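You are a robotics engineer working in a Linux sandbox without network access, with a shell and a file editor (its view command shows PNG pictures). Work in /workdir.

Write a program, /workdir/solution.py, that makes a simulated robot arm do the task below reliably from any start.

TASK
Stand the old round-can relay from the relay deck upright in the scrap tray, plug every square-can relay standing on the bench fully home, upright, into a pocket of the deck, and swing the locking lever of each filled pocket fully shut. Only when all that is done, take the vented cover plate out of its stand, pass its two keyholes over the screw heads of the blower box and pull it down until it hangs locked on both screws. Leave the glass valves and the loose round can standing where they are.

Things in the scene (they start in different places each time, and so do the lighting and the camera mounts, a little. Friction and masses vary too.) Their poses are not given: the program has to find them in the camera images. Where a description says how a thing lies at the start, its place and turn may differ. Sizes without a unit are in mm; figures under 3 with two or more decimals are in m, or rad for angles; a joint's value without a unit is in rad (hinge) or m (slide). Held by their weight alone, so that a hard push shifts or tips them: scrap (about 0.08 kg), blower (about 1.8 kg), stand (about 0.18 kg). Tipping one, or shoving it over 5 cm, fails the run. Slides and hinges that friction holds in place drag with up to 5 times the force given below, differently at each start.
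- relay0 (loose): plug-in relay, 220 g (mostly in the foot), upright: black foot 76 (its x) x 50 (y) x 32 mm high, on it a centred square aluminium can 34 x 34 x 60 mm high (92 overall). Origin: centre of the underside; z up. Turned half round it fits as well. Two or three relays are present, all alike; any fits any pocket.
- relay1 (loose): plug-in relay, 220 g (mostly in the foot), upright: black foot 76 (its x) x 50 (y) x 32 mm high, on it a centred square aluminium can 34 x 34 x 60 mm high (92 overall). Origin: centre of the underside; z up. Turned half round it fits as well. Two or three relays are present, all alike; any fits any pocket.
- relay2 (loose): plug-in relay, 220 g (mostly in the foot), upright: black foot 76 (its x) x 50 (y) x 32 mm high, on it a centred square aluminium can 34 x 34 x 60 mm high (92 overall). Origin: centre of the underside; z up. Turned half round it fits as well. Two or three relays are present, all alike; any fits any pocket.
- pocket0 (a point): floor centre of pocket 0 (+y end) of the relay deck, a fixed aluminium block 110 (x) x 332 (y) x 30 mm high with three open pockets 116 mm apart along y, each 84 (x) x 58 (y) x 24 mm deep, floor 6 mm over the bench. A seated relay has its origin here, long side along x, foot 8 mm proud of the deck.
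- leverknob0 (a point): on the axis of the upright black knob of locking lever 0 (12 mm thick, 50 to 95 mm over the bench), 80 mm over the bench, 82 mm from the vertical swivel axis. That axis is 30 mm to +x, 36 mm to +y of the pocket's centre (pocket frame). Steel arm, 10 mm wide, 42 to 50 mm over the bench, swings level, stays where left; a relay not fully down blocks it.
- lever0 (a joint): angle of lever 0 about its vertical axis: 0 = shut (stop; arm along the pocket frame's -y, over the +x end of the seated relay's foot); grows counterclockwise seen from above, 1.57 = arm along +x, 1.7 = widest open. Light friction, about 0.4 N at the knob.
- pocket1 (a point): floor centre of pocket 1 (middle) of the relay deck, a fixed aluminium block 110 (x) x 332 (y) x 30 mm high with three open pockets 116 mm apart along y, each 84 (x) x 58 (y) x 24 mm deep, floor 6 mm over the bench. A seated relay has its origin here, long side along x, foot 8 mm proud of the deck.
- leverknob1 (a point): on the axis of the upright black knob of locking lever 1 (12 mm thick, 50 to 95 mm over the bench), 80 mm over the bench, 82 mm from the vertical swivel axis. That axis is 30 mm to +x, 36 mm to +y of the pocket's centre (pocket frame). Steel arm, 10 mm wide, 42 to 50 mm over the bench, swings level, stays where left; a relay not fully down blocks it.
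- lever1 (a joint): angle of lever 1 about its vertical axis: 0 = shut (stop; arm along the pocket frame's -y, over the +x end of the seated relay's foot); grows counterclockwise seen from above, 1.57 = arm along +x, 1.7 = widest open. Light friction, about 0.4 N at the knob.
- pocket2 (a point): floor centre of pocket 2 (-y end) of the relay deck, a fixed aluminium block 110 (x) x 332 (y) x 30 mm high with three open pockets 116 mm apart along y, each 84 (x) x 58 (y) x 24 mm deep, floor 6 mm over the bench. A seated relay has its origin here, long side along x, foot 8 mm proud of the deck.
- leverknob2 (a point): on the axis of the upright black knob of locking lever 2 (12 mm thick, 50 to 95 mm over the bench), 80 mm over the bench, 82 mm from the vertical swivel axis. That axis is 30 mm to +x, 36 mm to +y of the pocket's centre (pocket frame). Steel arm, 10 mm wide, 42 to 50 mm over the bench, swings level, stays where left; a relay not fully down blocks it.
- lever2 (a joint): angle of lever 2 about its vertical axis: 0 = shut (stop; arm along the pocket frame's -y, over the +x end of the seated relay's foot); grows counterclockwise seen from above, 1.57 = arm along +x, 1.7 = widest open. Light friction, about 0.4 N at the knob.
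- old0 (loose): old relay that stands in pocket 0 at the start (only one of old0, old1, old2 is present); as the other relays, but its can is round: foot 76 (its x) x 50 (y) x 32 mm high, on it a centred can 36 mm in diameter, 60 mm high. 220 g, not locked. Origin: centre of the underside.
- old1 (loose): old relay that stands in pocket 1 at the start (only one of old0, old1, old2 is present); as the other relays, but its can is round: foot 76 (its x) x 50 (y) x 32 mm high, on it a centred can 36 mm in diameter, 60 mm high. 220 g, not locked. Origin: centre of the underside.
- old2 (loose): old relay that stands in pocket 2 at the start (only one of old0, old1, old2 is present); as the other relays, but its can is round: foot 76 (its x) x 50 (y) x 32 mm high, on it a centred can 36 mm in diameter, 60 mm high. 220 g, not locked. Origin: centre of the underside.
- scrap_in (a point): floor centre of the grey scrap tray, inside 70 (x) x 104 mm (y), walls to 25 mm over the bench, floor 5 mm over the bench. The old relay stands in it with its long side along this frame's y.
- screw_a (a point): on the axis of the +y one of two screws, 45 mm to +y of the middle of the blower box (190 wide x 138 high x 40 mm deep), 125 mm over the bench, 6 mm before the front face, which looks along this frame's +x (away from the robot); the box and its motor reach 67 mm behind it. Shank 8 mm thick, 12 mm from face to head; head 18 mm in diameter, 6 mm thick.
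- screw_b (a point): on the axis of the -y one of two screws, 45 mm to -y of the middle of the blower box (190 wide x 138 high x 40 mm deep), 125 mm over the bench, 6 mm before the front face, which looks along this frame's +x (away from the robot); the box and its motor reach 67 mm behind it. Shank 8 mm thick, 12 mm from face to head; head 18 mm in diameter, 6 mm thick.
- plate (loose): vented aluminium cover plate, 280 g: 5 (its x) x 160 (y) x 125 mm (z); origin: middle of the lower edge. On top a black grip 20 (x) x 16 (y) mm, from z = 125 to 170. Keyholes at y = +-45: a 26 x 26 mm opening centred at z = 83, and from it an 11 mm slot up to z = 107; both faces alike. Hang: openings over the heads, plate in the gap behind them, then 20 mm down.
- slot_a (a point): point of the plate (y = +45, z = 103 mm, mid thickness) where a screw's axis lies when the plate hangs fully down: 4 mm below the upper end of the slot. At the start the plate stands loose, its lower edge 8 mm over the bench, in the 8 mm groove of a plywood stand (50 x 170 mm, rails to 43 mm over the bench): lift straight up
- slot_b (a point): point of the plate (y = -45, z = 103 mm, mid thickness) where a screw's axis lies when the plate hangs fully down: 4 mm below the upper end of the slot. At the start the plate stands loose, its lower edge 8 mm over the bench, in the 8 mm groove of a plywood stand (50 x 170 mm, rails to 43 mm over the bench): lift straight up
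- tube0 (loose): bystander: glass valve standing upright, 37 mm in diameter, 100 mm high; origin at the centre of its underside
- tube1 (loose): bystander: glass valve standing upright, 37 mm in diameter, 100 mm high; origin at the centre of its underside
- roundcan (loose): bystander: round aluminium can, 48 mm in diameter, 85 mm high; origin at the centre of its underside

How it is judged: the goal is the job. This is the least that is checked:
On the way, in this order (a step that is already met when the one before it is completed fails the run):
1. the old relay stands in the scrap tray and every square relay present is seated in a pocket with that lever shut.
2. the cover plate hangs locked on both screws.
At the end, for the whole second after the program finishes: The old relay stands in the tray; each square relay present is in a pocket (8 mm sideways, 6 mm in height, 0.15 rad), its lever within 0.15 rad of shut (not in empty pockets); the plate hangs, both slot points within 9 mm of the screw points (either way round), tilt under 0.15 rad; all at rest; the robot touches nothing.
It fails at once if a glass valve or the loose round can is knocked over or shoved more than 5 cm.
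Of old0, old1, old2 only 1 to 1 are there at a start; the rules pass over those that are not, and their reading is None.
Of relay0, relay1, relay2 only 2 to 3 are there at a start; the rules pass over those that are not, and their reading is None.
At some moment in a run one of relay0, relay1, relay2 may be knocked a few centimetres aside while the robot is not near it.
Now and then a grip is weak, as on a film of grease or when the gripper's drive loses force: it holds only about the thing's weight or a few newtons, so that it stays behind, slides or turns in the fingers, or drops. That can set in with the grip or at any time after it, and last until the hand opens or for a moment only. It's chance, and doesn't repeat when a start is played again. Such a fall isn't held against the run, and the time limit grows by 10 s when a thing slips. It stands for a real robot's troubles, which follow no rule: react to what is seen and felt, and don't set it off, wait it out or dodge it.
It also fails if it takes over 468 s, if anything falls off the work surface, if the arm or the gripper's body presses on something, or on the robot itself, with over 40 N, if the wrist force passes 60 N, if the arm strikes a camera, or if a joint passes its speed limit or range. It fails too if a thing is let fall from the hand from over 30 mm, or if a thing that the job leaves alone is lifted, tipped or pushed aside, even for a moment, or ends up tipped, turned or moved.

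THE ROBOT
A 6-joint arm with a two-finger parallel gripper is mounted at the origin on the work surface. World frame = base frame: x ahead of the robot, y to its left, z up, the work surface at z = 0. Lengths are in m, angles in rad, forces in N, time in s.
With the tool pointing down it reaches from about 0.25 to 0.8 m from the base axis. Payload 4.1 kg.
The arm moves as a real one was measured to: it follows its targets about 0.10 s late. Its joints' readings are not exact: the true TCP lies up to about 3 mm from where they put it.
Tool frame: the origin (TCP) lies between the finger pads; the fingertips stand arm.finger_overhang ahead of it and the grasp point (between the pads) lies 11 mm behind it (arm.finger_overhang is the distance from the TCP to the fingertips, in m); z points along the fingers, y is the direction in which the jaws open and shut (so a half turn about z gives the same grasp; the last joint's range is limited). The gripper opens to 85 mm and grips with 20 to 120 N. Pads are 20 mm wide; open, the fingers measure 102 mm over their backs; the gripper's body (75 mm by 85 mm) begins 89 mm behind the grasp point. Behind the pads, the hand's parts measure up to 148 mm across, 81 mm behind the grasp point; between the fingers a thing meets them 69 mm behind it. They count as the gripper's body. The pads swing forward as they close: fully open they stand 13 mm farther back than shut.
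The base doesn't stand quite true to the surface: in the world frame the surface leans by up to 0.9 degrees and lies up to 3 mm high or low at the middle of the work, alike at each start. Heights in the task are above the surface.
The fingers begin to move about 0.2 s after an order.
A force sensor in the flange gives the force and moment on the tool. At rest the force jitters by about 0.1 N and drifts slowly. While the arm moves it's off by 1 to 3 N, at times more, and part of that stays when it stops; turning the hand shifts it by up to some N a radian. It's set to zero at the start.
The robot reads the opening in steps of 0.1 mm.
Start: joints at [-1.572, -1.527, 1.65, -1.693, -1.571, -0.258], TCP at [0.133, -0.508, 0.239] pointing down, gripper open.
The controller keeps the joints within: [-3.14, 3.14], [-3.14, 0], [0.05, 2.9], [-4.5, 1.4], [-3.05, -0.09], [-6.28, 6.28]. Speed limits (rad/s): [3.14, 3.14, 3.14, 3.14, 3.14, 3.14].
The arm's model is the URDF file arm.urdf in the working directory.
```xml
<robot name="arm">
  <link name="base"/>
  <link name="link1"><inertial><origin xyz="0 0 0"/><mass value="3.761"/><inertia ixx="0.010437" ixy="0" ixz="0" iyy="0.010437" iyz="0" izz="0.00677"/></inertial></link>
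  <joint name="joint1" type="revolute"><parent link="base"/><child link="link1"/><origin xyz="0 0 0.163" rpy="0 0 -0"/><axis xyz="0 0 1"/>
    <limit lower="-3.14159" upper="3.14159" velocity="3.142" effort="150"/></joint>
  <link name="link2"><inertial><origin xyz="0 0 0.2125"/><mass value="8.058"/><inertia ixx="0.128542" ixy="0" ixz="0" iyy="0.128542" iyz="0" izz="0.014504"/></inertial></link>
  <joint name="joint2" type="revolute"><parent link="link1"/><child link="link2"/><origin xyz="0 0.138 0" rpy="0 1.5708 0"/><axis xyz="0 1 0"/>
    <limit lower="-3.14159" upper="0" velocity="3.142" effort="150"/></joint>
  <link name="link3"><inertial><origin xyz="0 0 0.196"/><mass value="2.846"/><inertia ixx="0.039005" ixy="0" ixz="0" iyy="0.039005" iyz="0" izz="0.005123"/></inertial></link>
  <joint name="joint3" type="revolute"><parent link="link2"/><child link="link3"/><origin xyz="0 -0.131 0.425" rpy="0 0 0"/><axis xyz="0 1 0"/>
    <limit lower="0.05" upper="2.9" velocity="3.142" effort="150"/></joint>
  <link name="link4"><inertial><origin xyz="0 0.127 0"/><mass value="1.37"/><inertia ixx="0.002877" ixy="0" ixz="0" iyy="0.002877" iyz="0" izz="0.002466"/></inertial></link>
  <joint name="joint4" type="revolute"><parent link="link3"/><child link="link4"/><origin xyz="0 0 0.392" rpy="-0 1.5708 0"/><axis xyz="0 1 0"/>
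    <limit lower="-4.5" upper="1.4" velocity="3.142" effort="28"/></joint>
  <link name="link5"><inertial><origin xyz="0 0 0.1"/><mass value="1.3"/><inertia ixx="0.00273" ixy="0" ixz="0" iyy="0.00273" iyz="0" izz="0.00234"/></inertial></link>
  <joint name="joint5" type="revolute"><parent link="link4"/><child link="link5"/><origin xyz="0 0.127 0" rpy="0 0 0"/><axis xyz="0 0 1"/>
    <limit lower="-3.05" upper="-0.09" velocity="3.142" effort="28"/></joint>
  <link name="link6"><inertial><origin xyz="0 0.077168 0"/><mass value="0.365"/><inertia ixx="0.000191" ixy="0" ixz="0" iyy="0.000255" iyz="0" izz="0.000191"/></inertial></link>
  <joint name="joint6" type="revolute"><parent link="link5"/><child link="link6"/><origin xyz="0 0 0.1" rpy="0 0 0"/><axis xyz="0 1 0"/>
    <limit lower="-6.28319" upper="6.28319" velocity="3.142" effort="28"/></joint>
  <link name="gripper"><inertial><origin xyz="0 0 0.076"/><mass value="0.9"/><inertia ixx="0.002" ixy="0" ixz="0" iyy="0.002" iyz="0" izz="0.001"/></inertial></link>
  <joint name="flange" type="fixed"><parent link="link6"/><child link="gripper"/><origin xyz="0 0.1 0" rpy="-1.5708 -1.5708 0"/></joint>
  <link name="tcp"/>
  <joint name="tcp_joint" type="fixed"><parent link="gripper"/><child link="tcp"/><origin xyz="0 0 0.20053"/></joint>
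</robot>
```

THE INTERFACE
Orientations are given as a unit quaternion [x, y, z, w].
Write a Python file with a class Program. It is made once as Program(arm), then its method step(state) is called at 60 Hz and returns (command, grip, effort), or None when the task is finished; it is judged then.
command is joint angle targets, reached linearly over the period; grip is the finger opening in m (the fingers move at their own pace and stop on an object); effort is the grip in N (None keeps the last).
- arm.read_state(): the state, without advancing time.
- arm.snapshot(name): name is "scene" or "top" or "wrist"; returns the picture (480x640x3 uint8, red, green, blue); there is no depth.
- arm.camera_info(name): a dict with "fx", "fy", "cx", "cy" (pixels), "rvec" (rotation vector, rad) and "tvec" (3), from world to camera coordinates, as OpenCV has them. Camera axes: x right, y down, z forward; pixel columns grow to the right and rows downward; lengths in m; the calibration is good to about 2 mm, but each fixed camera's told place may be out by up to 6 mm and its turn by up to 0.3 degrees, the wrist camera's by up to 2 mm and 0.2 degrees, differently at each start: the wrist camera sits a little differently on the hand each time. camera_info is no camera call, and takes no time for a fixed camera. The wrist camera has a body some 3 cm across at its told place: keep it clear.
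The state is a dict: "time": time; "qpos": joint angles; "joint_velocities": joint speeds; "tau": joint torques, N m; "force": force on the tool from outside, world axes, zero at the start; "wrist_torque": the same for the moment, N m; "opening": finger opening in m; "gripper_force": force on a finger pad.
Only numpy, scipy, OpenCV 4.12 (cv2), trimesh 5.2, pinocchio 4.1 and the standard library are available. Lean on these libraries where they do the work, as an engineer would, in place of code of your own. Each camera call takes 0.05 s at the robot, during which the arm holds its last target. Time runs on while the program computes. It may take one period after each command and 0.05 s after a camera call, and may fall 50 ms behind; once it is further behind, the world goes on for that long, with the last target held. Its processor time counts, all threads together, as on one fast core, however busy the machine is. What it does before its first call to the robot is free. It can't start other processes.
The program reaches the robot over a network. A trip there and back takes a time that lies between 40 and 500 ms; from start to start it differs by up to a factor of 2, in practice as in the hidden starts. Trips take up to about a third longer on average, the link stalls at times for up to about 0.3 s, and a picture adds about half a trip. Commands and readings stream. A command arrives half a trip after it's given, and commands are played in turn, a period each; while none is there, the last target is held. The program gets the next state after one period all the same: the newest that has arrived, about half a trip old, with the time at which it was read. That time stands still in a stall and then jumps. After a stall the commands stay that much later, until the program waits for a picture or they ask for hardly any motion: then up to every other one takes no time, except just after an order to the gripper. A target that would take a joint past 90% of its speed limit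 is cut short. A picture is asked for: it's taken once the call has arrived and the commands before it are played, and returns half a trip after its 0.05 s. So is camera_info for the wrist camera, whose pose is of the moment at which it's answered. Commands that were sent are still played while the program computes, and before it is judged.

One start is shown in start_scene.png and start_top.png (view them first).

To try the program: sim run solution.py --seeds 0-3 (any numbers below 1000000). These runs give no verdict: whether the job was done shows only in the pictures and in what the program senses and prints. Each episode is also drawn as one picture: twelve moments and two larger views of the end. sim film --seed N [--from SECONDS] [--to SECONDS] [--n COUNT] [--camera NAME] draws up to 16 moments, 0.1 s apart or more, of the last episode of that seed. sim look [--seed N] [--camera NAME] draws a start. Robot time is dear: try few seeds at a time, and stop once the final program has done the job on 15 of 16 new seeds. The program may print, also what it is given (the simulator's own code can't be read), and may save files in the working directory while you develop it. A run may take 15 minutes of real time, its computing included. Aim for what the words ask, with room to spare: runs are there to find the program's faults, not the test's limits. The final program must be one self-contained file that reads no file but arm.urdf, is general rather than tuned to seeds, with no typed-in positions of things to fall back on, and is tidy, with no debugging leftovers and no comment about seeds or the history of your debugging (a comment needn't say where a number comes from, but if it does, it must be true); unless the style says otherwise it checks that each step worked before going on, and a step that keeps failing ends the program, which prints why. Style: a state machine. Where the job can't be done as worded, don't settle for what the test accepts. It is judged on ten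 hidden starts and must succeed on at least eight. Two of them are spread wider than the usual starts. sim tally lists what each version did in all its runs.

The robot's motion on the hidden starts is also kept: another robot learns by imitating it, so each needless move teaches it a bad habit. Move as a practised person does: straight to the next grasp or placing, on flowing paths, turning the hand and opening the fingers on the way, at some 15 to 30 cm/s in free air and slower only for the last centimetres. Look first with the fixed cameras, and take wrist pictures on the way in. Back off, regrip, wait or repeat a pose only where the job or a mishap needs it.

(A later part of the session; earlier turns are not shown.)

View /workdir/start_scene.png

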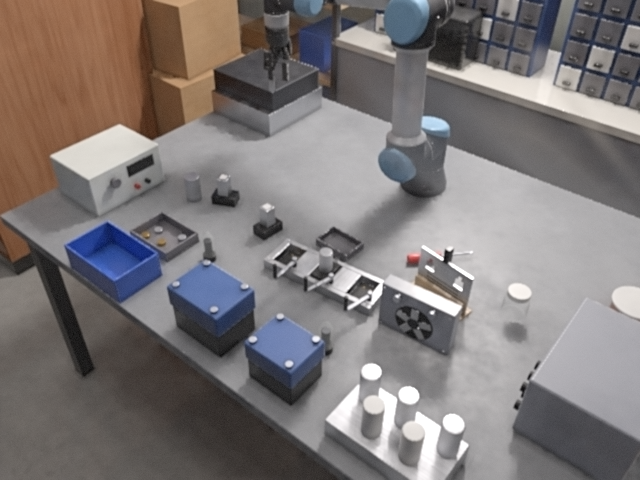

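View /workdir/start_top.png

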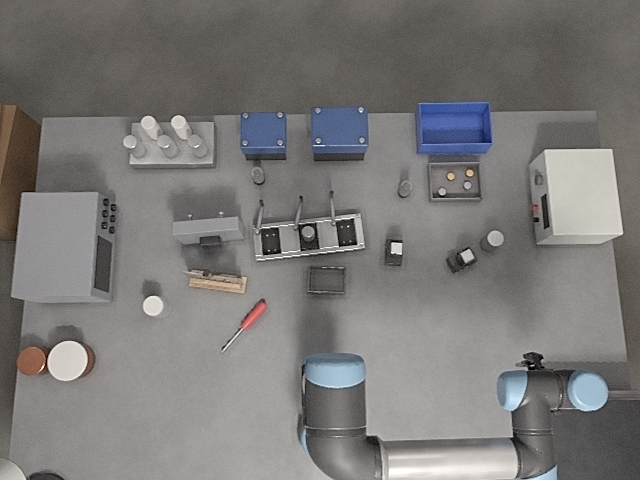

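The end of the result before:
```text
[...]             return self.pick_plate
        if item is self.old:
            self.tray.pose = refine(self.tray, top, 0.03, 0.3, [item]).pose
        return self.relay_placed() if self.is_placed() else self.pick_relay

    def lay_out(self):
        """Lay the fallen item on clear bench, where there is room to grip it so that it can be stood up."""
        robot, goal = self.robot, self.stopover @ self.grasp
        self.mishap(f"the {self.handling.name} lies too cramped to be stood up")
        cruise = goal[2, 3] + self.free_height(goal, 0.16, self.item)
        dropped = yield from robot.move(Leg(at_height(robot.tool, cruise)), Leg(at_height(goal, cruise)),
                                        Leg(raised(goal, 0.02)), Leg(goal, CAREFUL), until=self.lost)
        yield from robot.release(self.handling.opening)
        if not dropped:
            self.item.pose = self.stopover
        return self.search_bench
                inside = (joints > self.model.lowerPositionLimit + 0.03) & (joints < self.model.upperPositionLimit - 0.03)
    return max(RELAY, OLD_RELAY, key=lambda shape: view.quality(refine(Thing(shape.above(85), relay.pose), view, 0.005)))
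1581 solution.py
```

```bash
cd /workdir && wc -l solution.py && sed -n 1,560p solution.py
```

```bash
cd /workdir && sed -n 560,1080p solution.py
```

```bash
cd /workdir && sed -n 1080,1600p solution.py
```

```text
1581 solution.py
"""Swap the relays of the relay deck, lock them, and hang the blower's cover plate.

Things are found by matching the edges of simple solid models, first in the two
fixed cameras and then, on the way in, in the wrist camera. All poses are 4x4
matrices in the bench frame: the world frame, levelled to the work surface.
"""
from collections import Counter, deque
from dataclasses import dataclass
from functools import cache
from itertools import product

import cv2
import numpy as np
import pinocchio as pin
from scipy.ndimage import uniform_filter1d

MM = 1e-3
PERIOD = 1 / 60
REACH = 0.83
WORK_MIDDLE, WORK_REACH = (0.5, 0.0), (0.28, 0.64)  # the area ahead of the arm that is searched
UP = np.array([0.0, 0.0, 1.0])

# Calibration of the cell, from a bundle adjustment of wrist pictures.
JOINT_OFFSETS = np.array([0.0, -1.2, 2.1, 4.7, 2.6, 10.4]) * 1e-3  # true angle minus reading
BENCH_SLOPE = (-0.0056, -0.0106)  # dz/dx and dz/dy of the surface in the world frame
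BENCH_HEIGHT = -1.0 * MM  # of the surface on the base axis


# ---------------------------------------------------------------- geometry

def pose(x=0.0, y=0.0, z=0.0, yaw=0.0, pitch=0.0, roll=0.0):
    matrix = np.eye(4)
    matrix[:3, :3] = pin.rpy.rpyToMatrix(float(roll), float(pitch), float(yaw))
    matrix[:3, 3] = x, y, z
    return matrix


def inverse(matrix):
    return np.linalg.inv(matrix)


def transform(matrix, points):
    return np.asarray(points) @ matrix[:3, :3].T + matrix[:3, 3]


def yaw_of(matrix):
    return np.arctan2(matrix[1, 0], matrix[0, 0])


def tilt_of(matrix):
    return np.arccos(np.clip(matrix[2, 2], -1, 1))


def wrap(angle, period=2 * np.pi):
    return (angle + period / 2) % period - period / 2


def gap(a, b):
    """Level distance between two poses."""
    return np.linalg.norm(a[:2, 3] - b[:2, 3])


def unit(vectors):
    return vectors / (np.linalg.norm(vectors, axis=-1, keepdims=True) + 1e-12)


BENCH = pose(z=BENCH_HEIGHT, pitch=-BENCH_SLOPE[0], roll=BENCH_SLOPE[1])


# ---------------------------------------------------------------- models

DARK, ANY, LIGHT = 1, 0, -1  # tone of a part against what lies around it


class Shape:
    """The edges, blocks and coloured spots of a thing. Built in mm, kept in m."""

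    EDGE = np.dtype([("point", float, 3), ("span", float, 3), ("faces", float, (2, 3)),
                     ("tone", int), ("outline_only", bool), ("block", int), ("rounding", float)])

    def __init__(self, spacing):
        self.spacing = spacing
        self.edges = np.zeros(0, self.EDGE)
        self.blocks = np.zeros((0, 2, 3))
        self.spots = []

    def block(self, x, y, z):
        """A box that only hides what is behind it."""
        corners = np.sort(np.transpose([x, y, z]), axis=0)
        self.blocks = np.append(self.blocks, [corners * MM], axis=0)

    def box(self, x, y, z, tone=ANY, rounding=0.0):
        self._prism(self._rectangle(x, y, z[0]), np.array([0, 0, z[1] - z[0]]), tone, False)
        self.edges["rounding"][self.edges["block"] == len(self.blocks) - 1] = rounding * MM

    def cylinder(self, start, end, radius, tone=ANY, sides=16):
        axis = np.subtract(end, start)
        across = np.roll(unit(axis), 1)
        angles = np.linspace(0, 2 * np.pi, sides, endpoint=False)[:, None]
        ring = np.cos(angles) * across + np.sin(angles) * np.cross(unit(axis), across)
        self._prism(start + radius * ring, axis, tone, True)

    def outline(self, corners, normal, tone=ANY):
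        """A polygon on a face, counterclockwise about that face's normal."""
        corners, normal = np.array(corners, float), np.array(normal)
        for a, b in zip(corners, np.roll(corners, -1, axis=0)):
            leaning_out = normal + 0.01 * unit(np.cross(b - a, normal))
            self._edge(a, b, (leaning_out, -normal), tone, False, -1)

    def rim(self, x, y, z, tone=ANY):
        self.outline(self._rectangle(x, y, z), UP, tone)

    def spot(self, cue, points):
        self.spots += [(cue, np.multiply(point, MM)) for point in points]

    @staticmethod
    def _rectangle(x, y, z):
        (x0, x1), (y0, y1) = sorted(x), sorted(y)
        return np.array([(x0, y0, z), (x1, y0, z), (x1, y1, z), (x0, y1, z)], float)

    def _prism(self, base, axis, tone, smooth):
        index, up = len(self.blocks), unit(axis)
        following = np.roll(base, -1, axis=0)
        sides = unit(np.cross(following - base, up))
        for a, b, side, before in zip(base, following, sides, np.roll(sides, 1, axis=0)):
            self._edge(a, b, (side, -up), tone, False, index)
            self._edge(a + axis, b + axis, (side, up), tone, False, index)
            self._edge(a, a + axis, (side, before), tone, smooth, index)
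        corners = np.vstack([base, base + axis])
        self.block(*zip(corners.min(0), corners.max(0)))

    def _edge(self, a, b, faces, tone, outline_only, block):
        count = max(1, round(np.linalg.norm(b - a) / self.spacing))
        span = (b - a) / count
        pieces = [((a + (i + 0.5) * span) * MM, span * MM, faces, tone, outline_only, block, 0)
                  for i in range(count)]
        self.edges = np.append(self.edges, np.array(pieces, self.EDGE))

    def above(self, height):
        """The part of the shape that lies above a height, in mm."""
        part = Shape(self.spacing)
        part.edges, part.blocks = self.edges[self.edges["point"][:, 2] > height * MM], self.blocks
        part.spots = [(cue, point) for cue, point in self.spots if point[2] > height * MM]
        return part

    def hollow(self):
        """Let the part added last hide nothing: its walls are given as blocks."""
        self.blocks[-1] = 0


def relay_shape(round_can):
    shape = Shape(spacing=8)
    shape.box((-38, 38), (-25, 25), (0, 31.5), DARK, rounding=1.5)
    if round_can:
        shape.cylinder((0, 0, 30), (0, 0, 92), 17.5, sides=24)
    else:
        shape.box((-17, 17), (-17, 17), (30, 92), rounding=4)
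        shape.spacing = 5
        shape.rim((-10, 10), (-10, 10), 93.5)  # label
    shape.spot("dark", [(x, y, 32) for x in (-31, -24, 24, 31) for y in (-18, 0, 18)])
    shape.spot("dark", [(x, y, 16) for x in (-22, 22) for y in (-25, 25)])
    shape.spot("dark", [(x, y, 16) for x in (-38, 38) for y in (-12, 12)])
    shape.spot("light", [(x, y, 92) for x in (-8, 0, 8) for y in (-8, 8)])
    return shape


def deck_shape():
    shape = Shape(spacing=14)
    shape.box((-55, 55), (-166, 166), (0, 30), rounding=1)
    shape.hollow()
    for side in (-1, 1):
        shape.block((42 * side, 55 * side), (-166, 166), (0, 30))
        shape.block((-42, 42), (29 * side, 87 * side), (0, 30))
        shape.block((-42, 42), (145 * side, 166 * side), (0, 30))
        shape.spot("light", [(x, 58 * side + y, 30) for x in (-30, -10, 10) for y in (-15, 15)])
    for centre in (116, 0, -116):
        shape.rim((-42, 42), (centre - 29, centre + 29), 30)
        shape.spot("dark", [(x, centre + y, 30) for x in (-30, 0, 30) for y in (-18, 18)])
        for x in (-24, 24):
            for y in (centre - 10, centre + 10):
                shape.cylinder((x, y, 7.6), (x, y, 8), 3.2, LIGHT, sides=6)  # brass contact
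    return shape


def lever_shape():
    """Origin on the swivel axis; the yaw in the deck's frame is the lever's angle."""
    shape = Shape(spacing=8)
    shape.box((-5, 5), (-82, 0), (42, 50))
    shape.cylinder((0, -82, 50), (0, -82, 95), 6, DARK, sides=12)
    shape.spot("dark", [(0, -82, 95)])
    return shape


def tray_shape():
    shape = Shape(spacing=10)
    shape.box((-39, 39), (-56, 56), (0, 25), rounding=1)
    shape.hollow()
    for side in (-1, 1):
        shape.block((35 * side, 39 * side), (-56, 56), (0, 25))
        shape.block((-39, 39), (52 * side, 56 * side), (0, 25))
    shape.rim((-35, 35), (-52, 52), 25, DARK)
    shape.rim((-35, 35), (-52, 52), 5, LIGHT)
    shape.spot("streak", [(x, y, 18) for x in (-37, 37) for y in (-40, -20, 0, 20, 40)])
    shape.spot("streak", [(x, y, 18) for x in (-24, -8, 8, 24) for y in (-54, 54)])
    return shape


def blower_shape():
    """Origin at the middle of the front face's lower edge."""
    shape = Shape(spacing=12)
    shape.box((-40, 0), (-95, 95), (0, 138), rounding=3.5)
    shape.box((-66, -40), (-29, 29), (30, 88), DARK, rounding=5)  # motor
    shape.cylinder((0, 0, 65), (3, 0, 65), 46, sides=24)  # fan
    shape.spot("dark", [(x, y, 88) for x in (-60, -50) for y in (-20, 0, 20)])
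    shape.spot("dark", [(3, y, 65) for y in (-6, 0, 6)])
    shape.spacing = 3
    for y in (-45, 45):
        shape.cylinder((0, y, 125), (12, y, 125), 4, sides=12)
        shape.cylinder((12, y, 125), (18, y, 125), 9)
    return shape


def plate_shape(keyholes):
    shape = Shape(spacing=10)
    shape.box((-2.5, 2.5), (-80, 80), (0, 125))
    shape.spacing = 5
    keyhole = [(-13, 70), (13, 70), (13, 96), (5.5, 96), (5.5, 107), (-5.5, 107), (-5.5, 96), (-13, 96)]
    for side in (-1, 1) if keyholes else ():
        for centre in (-45, 45):
            shape.outline([(2.5 * side, centre + y, z) for y, z in keyhole], (side, 0, 0))
    shape.box((-10, 10), (-8, 8), (125, 170), DARK, rounding=3)
    shape.spot("dark", [(x, y, 170) for x in (-4, 4) for y in (-3, 3)])
    return shape


def add_stand(shape):
    """The stand, in the frame of the plate that stands in it."""
    shape.spacing = 12
    shape.box((-25, 25), (-85, 85), (-8, 0))
    for side in (-1, 1):
        shape.block((4 * side, 14 * side), (-72, 72), (0, 35))
        shape.spot("wood", [(x * side, y, z) for x, z in ((20, 0), (9, 35)) for y in (-65, -25, 25, 65)])
    return shape


def hand_shape(opening):
    """The fingers, in the tool frame, as far as they hide things from the wrist camera."""
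    half = opening / MM / 2
    tip = 9 - 13 * (half / 42.5) ** 2.5
    shape = Shape(spacing=10)
    for side in (-1, 1):
        shape.block((-12, 12), ((half - 1) * side, (half + 8) * side), (-100, tip))
        shape.block((-11, 11), (half * side, (half + 17) * side), (-100, tip - 45))
    shape.block((-60, 21), (-80, 80), (-200, tip - 89))
    return shape


RELAY, OLD_RELAY = relay_shape(False), relay_shape(True)
DECK, LEVER, TRAY, BLOWER = deck_shape(), lever_shape(), tray_shape(), blower_shape()
PLATE, STAND = plate_shape(keyholes=True), add_stand(Shape(spacing=12))
PLATE_IN_STAND = add_stand(plate_shape(keyholes=False))


@dataclass(eq=False)
class Thing:
    shape: Shape
    pose: np.ndarray
    score: float = 0.0

    @property
    def centre(self):
        return transform(self.pose, self.shape.edges["point"].mean(0))

    @property
    def bottom(self):
        return transform(self.pose, self.shape.edges["point"])[:, 2].min()

    def covers(self, point, margin):
        """Whether a point lies within a margin of the thing's footprint."""
        local, extent = transform(inverse(self.pose), point)[:2], self.shape.blocks[..., :2]
        return ((local > extent.min((0, 1)) - margin) & (local < extent.max((0, 1)) + margin)).all()

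    def top_near(self, points, margin):
        """Height of the tallest part of an upright thing that lies within a margin of any point."""
        local, blocks = transform(inverse(self.pose), points)[:, None, :2], self.shape.blocks
        near = ((local > blocks[:, 0, :2] - margin) & (local < blocks[:, 1, :2] + margin)).all(2).any(0)
        return self.pose[2, 3] + blocks[near, 1, 2].max(initial=0)


# ---------------------------------------------------------------- vision

def edge_field(gx, gy, faint):
    """Unit gradient and a strength from 0 to 1 that levels off above a faint edge."""
    size = np.hypot(gx, gy) + 1e-6
    return gx / size, gy / size, size / (size + faint)


def edge_response(field, normal_x, normal_y, tone):
    """Up to 1 on an edge with this outward normal and tone; 0 on average in clutter."""
    ux, uy, strength = field
    along = ux * normal_x + uy * normal_y
    square = along * along
    return strength * np.where(tone == ANY, (8 * square * square - 3) / 5, tone * along * square)


class View:
    """A picture, the pose of the camera that took it, and the hand if that is in sight."""

    def __init__(self, picture, info, camera, hand=None):
        self.eye = camera[:3, 3].copy()
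        intrinsics = np.array([[info["fx"], 0, info["cx"]], [0, info["fy"], info["cy"]], [0, 0, 1]])
        self.matrix = intrinsics @ inverse(camera)[:3]
        self.focal = info["fx"]
        self.hand = [hand] if hand else []
        self.spot_share = 0.1 if hand else 0.3  # close up, edges tell more than shades do
        self.colour = cv2.GaussianBlur(np.log(picture.astype(np.float32) + 12), (0, 0), 0.7)
        self.grey = cv2.cvtColor(self.colour, cv2.COLOR_RGB2GRAY)
        self.gradient = [cv2.Sobel(self.grey, -1, *order, scale=1 / 8) for order in ((1, 0), (0, 1))]
        bench = cv2.medianBlur(cv2.cvtColor(picture[::8, ::8], cv2.COLOR_RGB2GRAY), 31)
        shade = self.grey - cv2.resize(np.log(bench.astype(np.float32) + 12), self.grey.shape[::-1])
        dark = np.clip((-0.3 - shade) / 0.3, -1, 1)
        yellow = self.colour[..., 1] - self.colour[..., 2]
        wood = np.clip((yellow - np.median(yellow[::8, ::8]) - 0.08) / 0.08, -1, 1)
        width = 2 * round(0.014 * self.focal / self.eye[2]) + 1
        smooth = cv2.GaussianBlur(self.grey, (0, 0), width / 9)
        streak = cv2.morphologyEx(smooth, cv2.MORPH_BLACKHAT, np.ones((width, width)))  # narrow and dark
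        self.cues = {"dark": dark, "light": -dark, "wood": wood, "streak": np.minimum(streak / 0.06 - 1, 1)}

    def shift(self, correction):
        """Move the camera, as a correction of its calibration."""
        self.eye, self.matrix = transform(correction, self.eye), self.matrix @ inverse(correction)

    def project(self, points):
        rays = points @ self.matrix[:, :3].T + self.matrix[:, 3]
        return rays[..., :2] / rays[..., 2:]

    @staticmethod
    def sample(image, pixels):
        grid = pixels.reshape(len(pixels), -1, 2).astype(np.float32)
        values = cv2.remap(image, grid, None, cv2.INTER_LINEAR, borderMode=cv2.BORDER_REPLICATE)
        return values.reshape(pixels.shape[:-1] + image.shape[2:])

    def hidden(self, points, thing, own_block=None, margin=-0.2 * MM):
        """Which points a thing's blocks, grown by a margin, hide from the camera."""
        local = inverse(thing.pose)
        start = transform(local, points)[:, None]
        ray = transform(local, self.eye) - start + 1e-12
        blocks = thing.shape.blocks
        low, high = (blocks[:, 0] - margin - start) / ray, (blocks[:, 1] + margin - start) / ray
        hit = np.maximum(np.minimum(low, high).max(2), 0) < np.maximum(low, high).min(2)
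        if own_block is not None:
            hit &= own_block[:, None] != np.arange(len(blocks))
        return hit.any(1)

    def in_sight(self, points, others):
        pixels = self.project(points)
        seen = ((pixels > 5) & (pixels < np.array(self.grey.shape[::-1]) - 6)).all(1)
        for other in [*others, *self.hand]:
            seen &= ~self.hidden(points, other, margin=0 if other in self.hand else MM)
        return seen

    def facing_edges(self, thing):
        """Middle, span, outward direction and tone of the edge pieces turned to the camera."""
        edges, turn = thing.shape.edges, thing.pose[:3, :3]
        sight = transform(inverse(thing.pose), self.eye) - edges["point"]
        facing = (np.einsum("nfk,nk->nf", edges["faces"], sight) > 0).sum(1)
        crease_shows = ~edges["outline_only"] & ((edges["tone"] == ANY) | bool(self.hand))
        end_on = np.abs((unit(edges["span"]) * unit(sight)).sum(1)) > 0.985
        keep = ((facing == 1) | ((facing == 2) & crease_shows)) & ~end_on
        keep[keep] = ~self.hidden(transform(thing.pose, edges["point"][keep]), thing, edges["block"][keep])
        edges, outward = edges[keep], edges["faces"][keep].sum(1)
        # The outline of a rounded edge lies where the line of sight grazes it.
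        grazed = unit(np.cross(edges["span"], sight[keep]))
        grazed *= np.sign((grazed * outward).sum(1, keepdims=True))
        bulge = np.where(facing[keep, None] == 1, grazed, unit(outward)) - outward
        points = edges["point"] + edges["rounding"][:, None] * bulge
        tones = np.where(facing[keep] == 1, edges["tone"], ANY)
        return transform(thing.pose, points), edges["span"] @ turn.T, outward @ turn.T, tones

    def visible_edges(self, thing, others):
        edges = self.facing_edges(thing)
        seen = self.in_sight(edges[0], others)
        return [part[seen] for part in edges]

    def share_in_sight(self, thing, others=()):
        return self.in_sight(self.facing_edges(thing)[0], others).mean()

    def facing_spots(self, thing):
        if not thing.shape.spots:
            return []
        cues, points = zip(*thing.shape.spots)
        points = transform(thing.pose, points)
        return [(c, p) for c, p, hidden in zip(cues, points, self.hidden(points, thing)) if not hidden]

    def edge_pixels(self, points, spans, outward):
        """Middle, span and outward normal of edge pieces in the picture."""
        pixels = self.project(points)
        along = self.project(points + spans / 2) - self.project(points - spans / 2)
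        normals = unit(along[:, ::-1] * (1, -1))
        side = ((self.project(points + outward * MM) - pixels) * normals).sum(1, keepdims=True)
        return pixels, along, np.where(side < 0, -normals, normals)

    def agreement(self, thing, others=()):
        """How well the picture bears out a thing at its pose: about 0 (not at all) to 1."""
        points, spans, outward, tones = self.visible_edges(thing, others)
        if len(points) < 8:
            return 0.0
        pixels, along, normals = self.edge_pixels(points, spans, outward)
        strip = pixels[:, None] + np.linspace(-0.35, 0.35, 3)[:, None] * along[:, None]
        field = edge_field(*(self.sample(g, strip).mean(1) for g in self.gradient), faint=0.01)
        score = edge_response(field, *normals.T, tones).mean()
        spots = self.facing_spots(thing)
        if spots:
            points = np.array([point for _, point in spots])
            pixels = np.rint(self.project(points)).astype(int)
            found = [self.cues[cue][v, u] for (cue, _), (u, v), seen
                     in zip(spots, pixels, self.in_sight(points, others)) if seen]
            if found:
                score += self.spot_share * (np.mean(found) - score)
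        return float(score)

    def match_edges(self, points, spans, outward, tones, radius):
        """For each edge piece: pixels to the picture's edge, a weight, and pixels per m of shift."""
        pixels, along, normals = self.edge_pixels(points, spans, outward)
        steps = np.arange(-radius - 1, radius + 1.1, 0.5)
        patch = (pixels[:, None, None] + steps[:, None, None] * normals[:, None, None]
                 + np.linspace(-0.4, 0.4, 5)[:, None] * along[:, None, None])
        profile = self.sample(self.colour, patch).mean(2)
        slope = profile[:, 2:] - profile[:, :-2]
        slope = np.where(tones[:, None] == ANY, np.sqrt((slope ** 2).mean(2)),
                         np.maximum(tones[:, None] * slope.mean(2), 0))
        before, here, after, steps = slope[:, :-2], slope[:, 1:-1], slope[:, 2:], steps[2:-2]
        peaks = np.where((here > before) & (here >= after), here, 0)
        best = np.arange(len(points)), (np.sqrt(peaks) * np.exp(-(steps / radius) ** 2)).argmax(1)
        bend = np.maximum(2 * here[best] - before[best] - after[best], 1e-6)
        offsets = steps[best[1]] + np.clip(0.25 * (after[best] - before[best]) / bend, -0.25, 0.25)
        depth = points @ self.matrix[2, :3] + self.matrix[2, 3]
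        gain = normals @ self.matrix[:2, :3] - (normals * pixels).sum(1, keepdims=True) * self.matrix[2, :3]
        return offsets, peaks[best] ** 2 / (peaks[best] ** 2 + 0.012 ** 2), gain / depth[:, None]

    def matched_length(self, thing, others=()):
        """Pixels of a thing's edges that lie right on the strongest edge around them, and pixels in all."""
        edges = self.visible_edges(thing, others)
        if len(edges[0]) < 8:
            return 0.0, 1.0
        offsets, weights, _ = self.match_edges(*edges, radius=8)
        pixels, along, normals = self.edge_pixels(*edges[:3])
        lengths, apart = np.linalg.norm(along, axis=1), pixels[None] - pixels[:, None]
        overlaid = ((np.abs(np.einsum("ijk,ik->ij", apart, normals)) < 2.5)
                    & (np.linalg.norm(apart, axis=2) <= 0.55 * lengths[:, None]))
        lengths /= overlaid.sum(1)
        return lengths @ (weights ** 2 * np.exp(-(offsets / 1.5) ** 2)), lengths.sum()

    def snugness(self, thing, others=()):
        return np.divide(*self.matched_length(thing, others))

    def quality(self, thing, others=()):
        return (self.agreement(thing, others) + self.snugness(thing, others)) / 2

    def score_maps(self, guess, cells, step, yaws, others=()):
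        """Match of edges and spots for each turn of a guess and each shift on a grid."""
        centre, tilted = guess.pose[:2, 3], tilt_of(guess.pose) > 0.05
        margin = int(np.linalg.norm(guess.shape.edges["point"], axis=1).max() / step) + 2
        half = cells + margin
        blur = 0.5 * step * self.focal / np.linalg.norm(self.eye - guess.pose[:3, 3])
        grey = cv2.GaussianBlur(self.grey, (0, 0), blur)

        def level_of(point):
            return round(point[2], 2 if tilted else 3)

        def from_above(image, level):
            corner = centre - half * step
            plane = np.array([[step, 0, corner[0]], [0, step, corner[1]], [0, 0, level], [0, 0, 1]])
            return cv2.warpPerspective(image, self.matrix @ plane, tuple(2 * half + 1),
                                       flags=cv2.INTER_LINEAR | cv2.WARP_INVERSE_MAP, borderMode=cv2.BORDER_REPLICATE)

        @cache
        def field(level):
            image = from_above(grey, level)
            return edge_field(*(cv2.Sobel(image, -1, *o, scale=1 / 8) for o in ((1, 0), (0, 1))), faint=0.02)

        @cache
        def edge_layer(level, heading, tone):
            angle = np.float32(heading * np.pi / 12)
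            return edge_response(field(level), np.cos(angle), np.sin(angle), tone)

        @cache
        def spot_layer(level, cue):
            return from_above(self.cues[cue], level)

        def window(layer, point):
            u, v = np.rint((point[:2] - centre) / step).astype(int) + margin
            return layer[v:v + 2 * cells[1] + 1, u:u + 2 * cells[0] + 1]

        maps = np.zeros((len(yaws), 2 * cells[1] + 1, 2 * cells[0] + 1), np.float32)
        for total, yaw in zip(maps, yaws):
            thing = Thing(guess.shape, turned(guess.pose, yaw))
            edges = self.visible_edges(thing, others) if self.hand else self.facing_edges(thing)
            usable = np.abs(unit(edges[1])[:, 2]) < (0.8 if tilted else 0.05)
            points, spans, outward, tones = (part[usable] for part in edges)
            normals = np.cross(spans, self.eye - points)
            normals *= np.where((normals * outward).sum(1, keepdims=True) < 0, -1, 1)
            headings = np.rint(np.arctan2(normals[:, 1], normals[:, 0]) * 12 / np.pi) % np.where(tones, 24, 12)
            for point, heading, tone in zip(points, headings, tones):
                total += window(edge_layer(level_of(point), heading, int(tone)), point)
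            spots = self.facing_spots(thing)
            total *= (1 - self.spot_share) / max(len(points), 1)
            for cue, point in spots:
                total += self.spot_share / len(spots) * window(spot_layer(level_of(point), cue), point)
        return maps


def only_changes(picture, earlier):
    """The picture with all that is as it was in an earlier one blurred away."""
    now, then = (np.log(cv2.GaussianBlur(image.astype(np.float32), (0, 0), 1.2) + 20) for image in (picture, earlier))
    change = np.abs(now - then - np.median((now - then)[::4, ::4], axis=(0, 1))).max(2)
    mask = cv2.dilate(cv2.erode((change > 0.15).astype(np.float32), None), None, iterations=9)
    mask = cv2.GaussianBlur(mask, (0, 0), 2.5)[..., None]
    return (mask * picture + (1 - mask) * cv2.medianBlur(picture, 61)).astype(np.uint8)


def turned(matrix, yaw):
    """A pose turned about the vertical through its origin."""
    result = pose(yaw=yaw) @ matrix
    result[:3, 3] = matrix[:3, 3]
    return result


# How far a fit may stray from its guess: x, y, z, then turns about them, in the thing's frame.
STANDING = (0.01, 0.01, 1e-6, 1e-6, 1e-6, 0.2)
SWIVELLING = (1e-6, 1e-6, 1e-6, 1e-6, 1e-6, 0.2)
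LEVEL = (0.01, 0.01, 0.005, 1e-6, 1e-6, 0.1)
FREE = (0.01, 0.01, 0.01, 0.1, 0.1, 0.1)
WIDE = (10, 6, 3, 2)  # radii for a rough guess


def fit(guess, view, freedom=STANDING, others=(), radii=(4, 3, 2, 2), more_views=()):
    """Pull a guess onto the pictures' edges that lie within the radii, in pixels, of its own."""
    thing = Thing(guess.shape, guess.pose)
    prior = np.diag(1 / np.square(freedom))
    for radius in radii:
        sights = [(each, each.visible_edges(thing, others)) for each in (view, *more_views)]
        matches = [(edges[0], *each.match_edges(*edges, radius)) for each, edges in sights if len(edges[0]) >= 8]
        if not matches:
            return thing
        points, offsets, weights, gain = (np.concatenate(part) for part in zip(*matches))
        gain = gain @ thing.pose[:3, :3]
        jacobian = np.hstack([gain, np.cross(transform(inverse(thing.pose), points), gain)])
        strayed = pin.log6(inverse(guess.pose) @ thing.pose).vector
        change = np.zeros(6)
        for scale in radius * np.array([1, 0.5, 0.3, 0.3]):
            weighted = jacobian.T * weights / (1 + ((offsets - jacobian @ change) / scale) ** 2)
            change = np.linalg.solve(weighted @ jacobian + prior, weighted @ offsets - prior @ strayed)
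        thing.pose = thing.pose @ pin.exp6(change).homogeneous
    thing.score = view.agreement(thing, others)
    return thing


def best_of(things):
    return max(things, key=lambda thing: thing.score)
```

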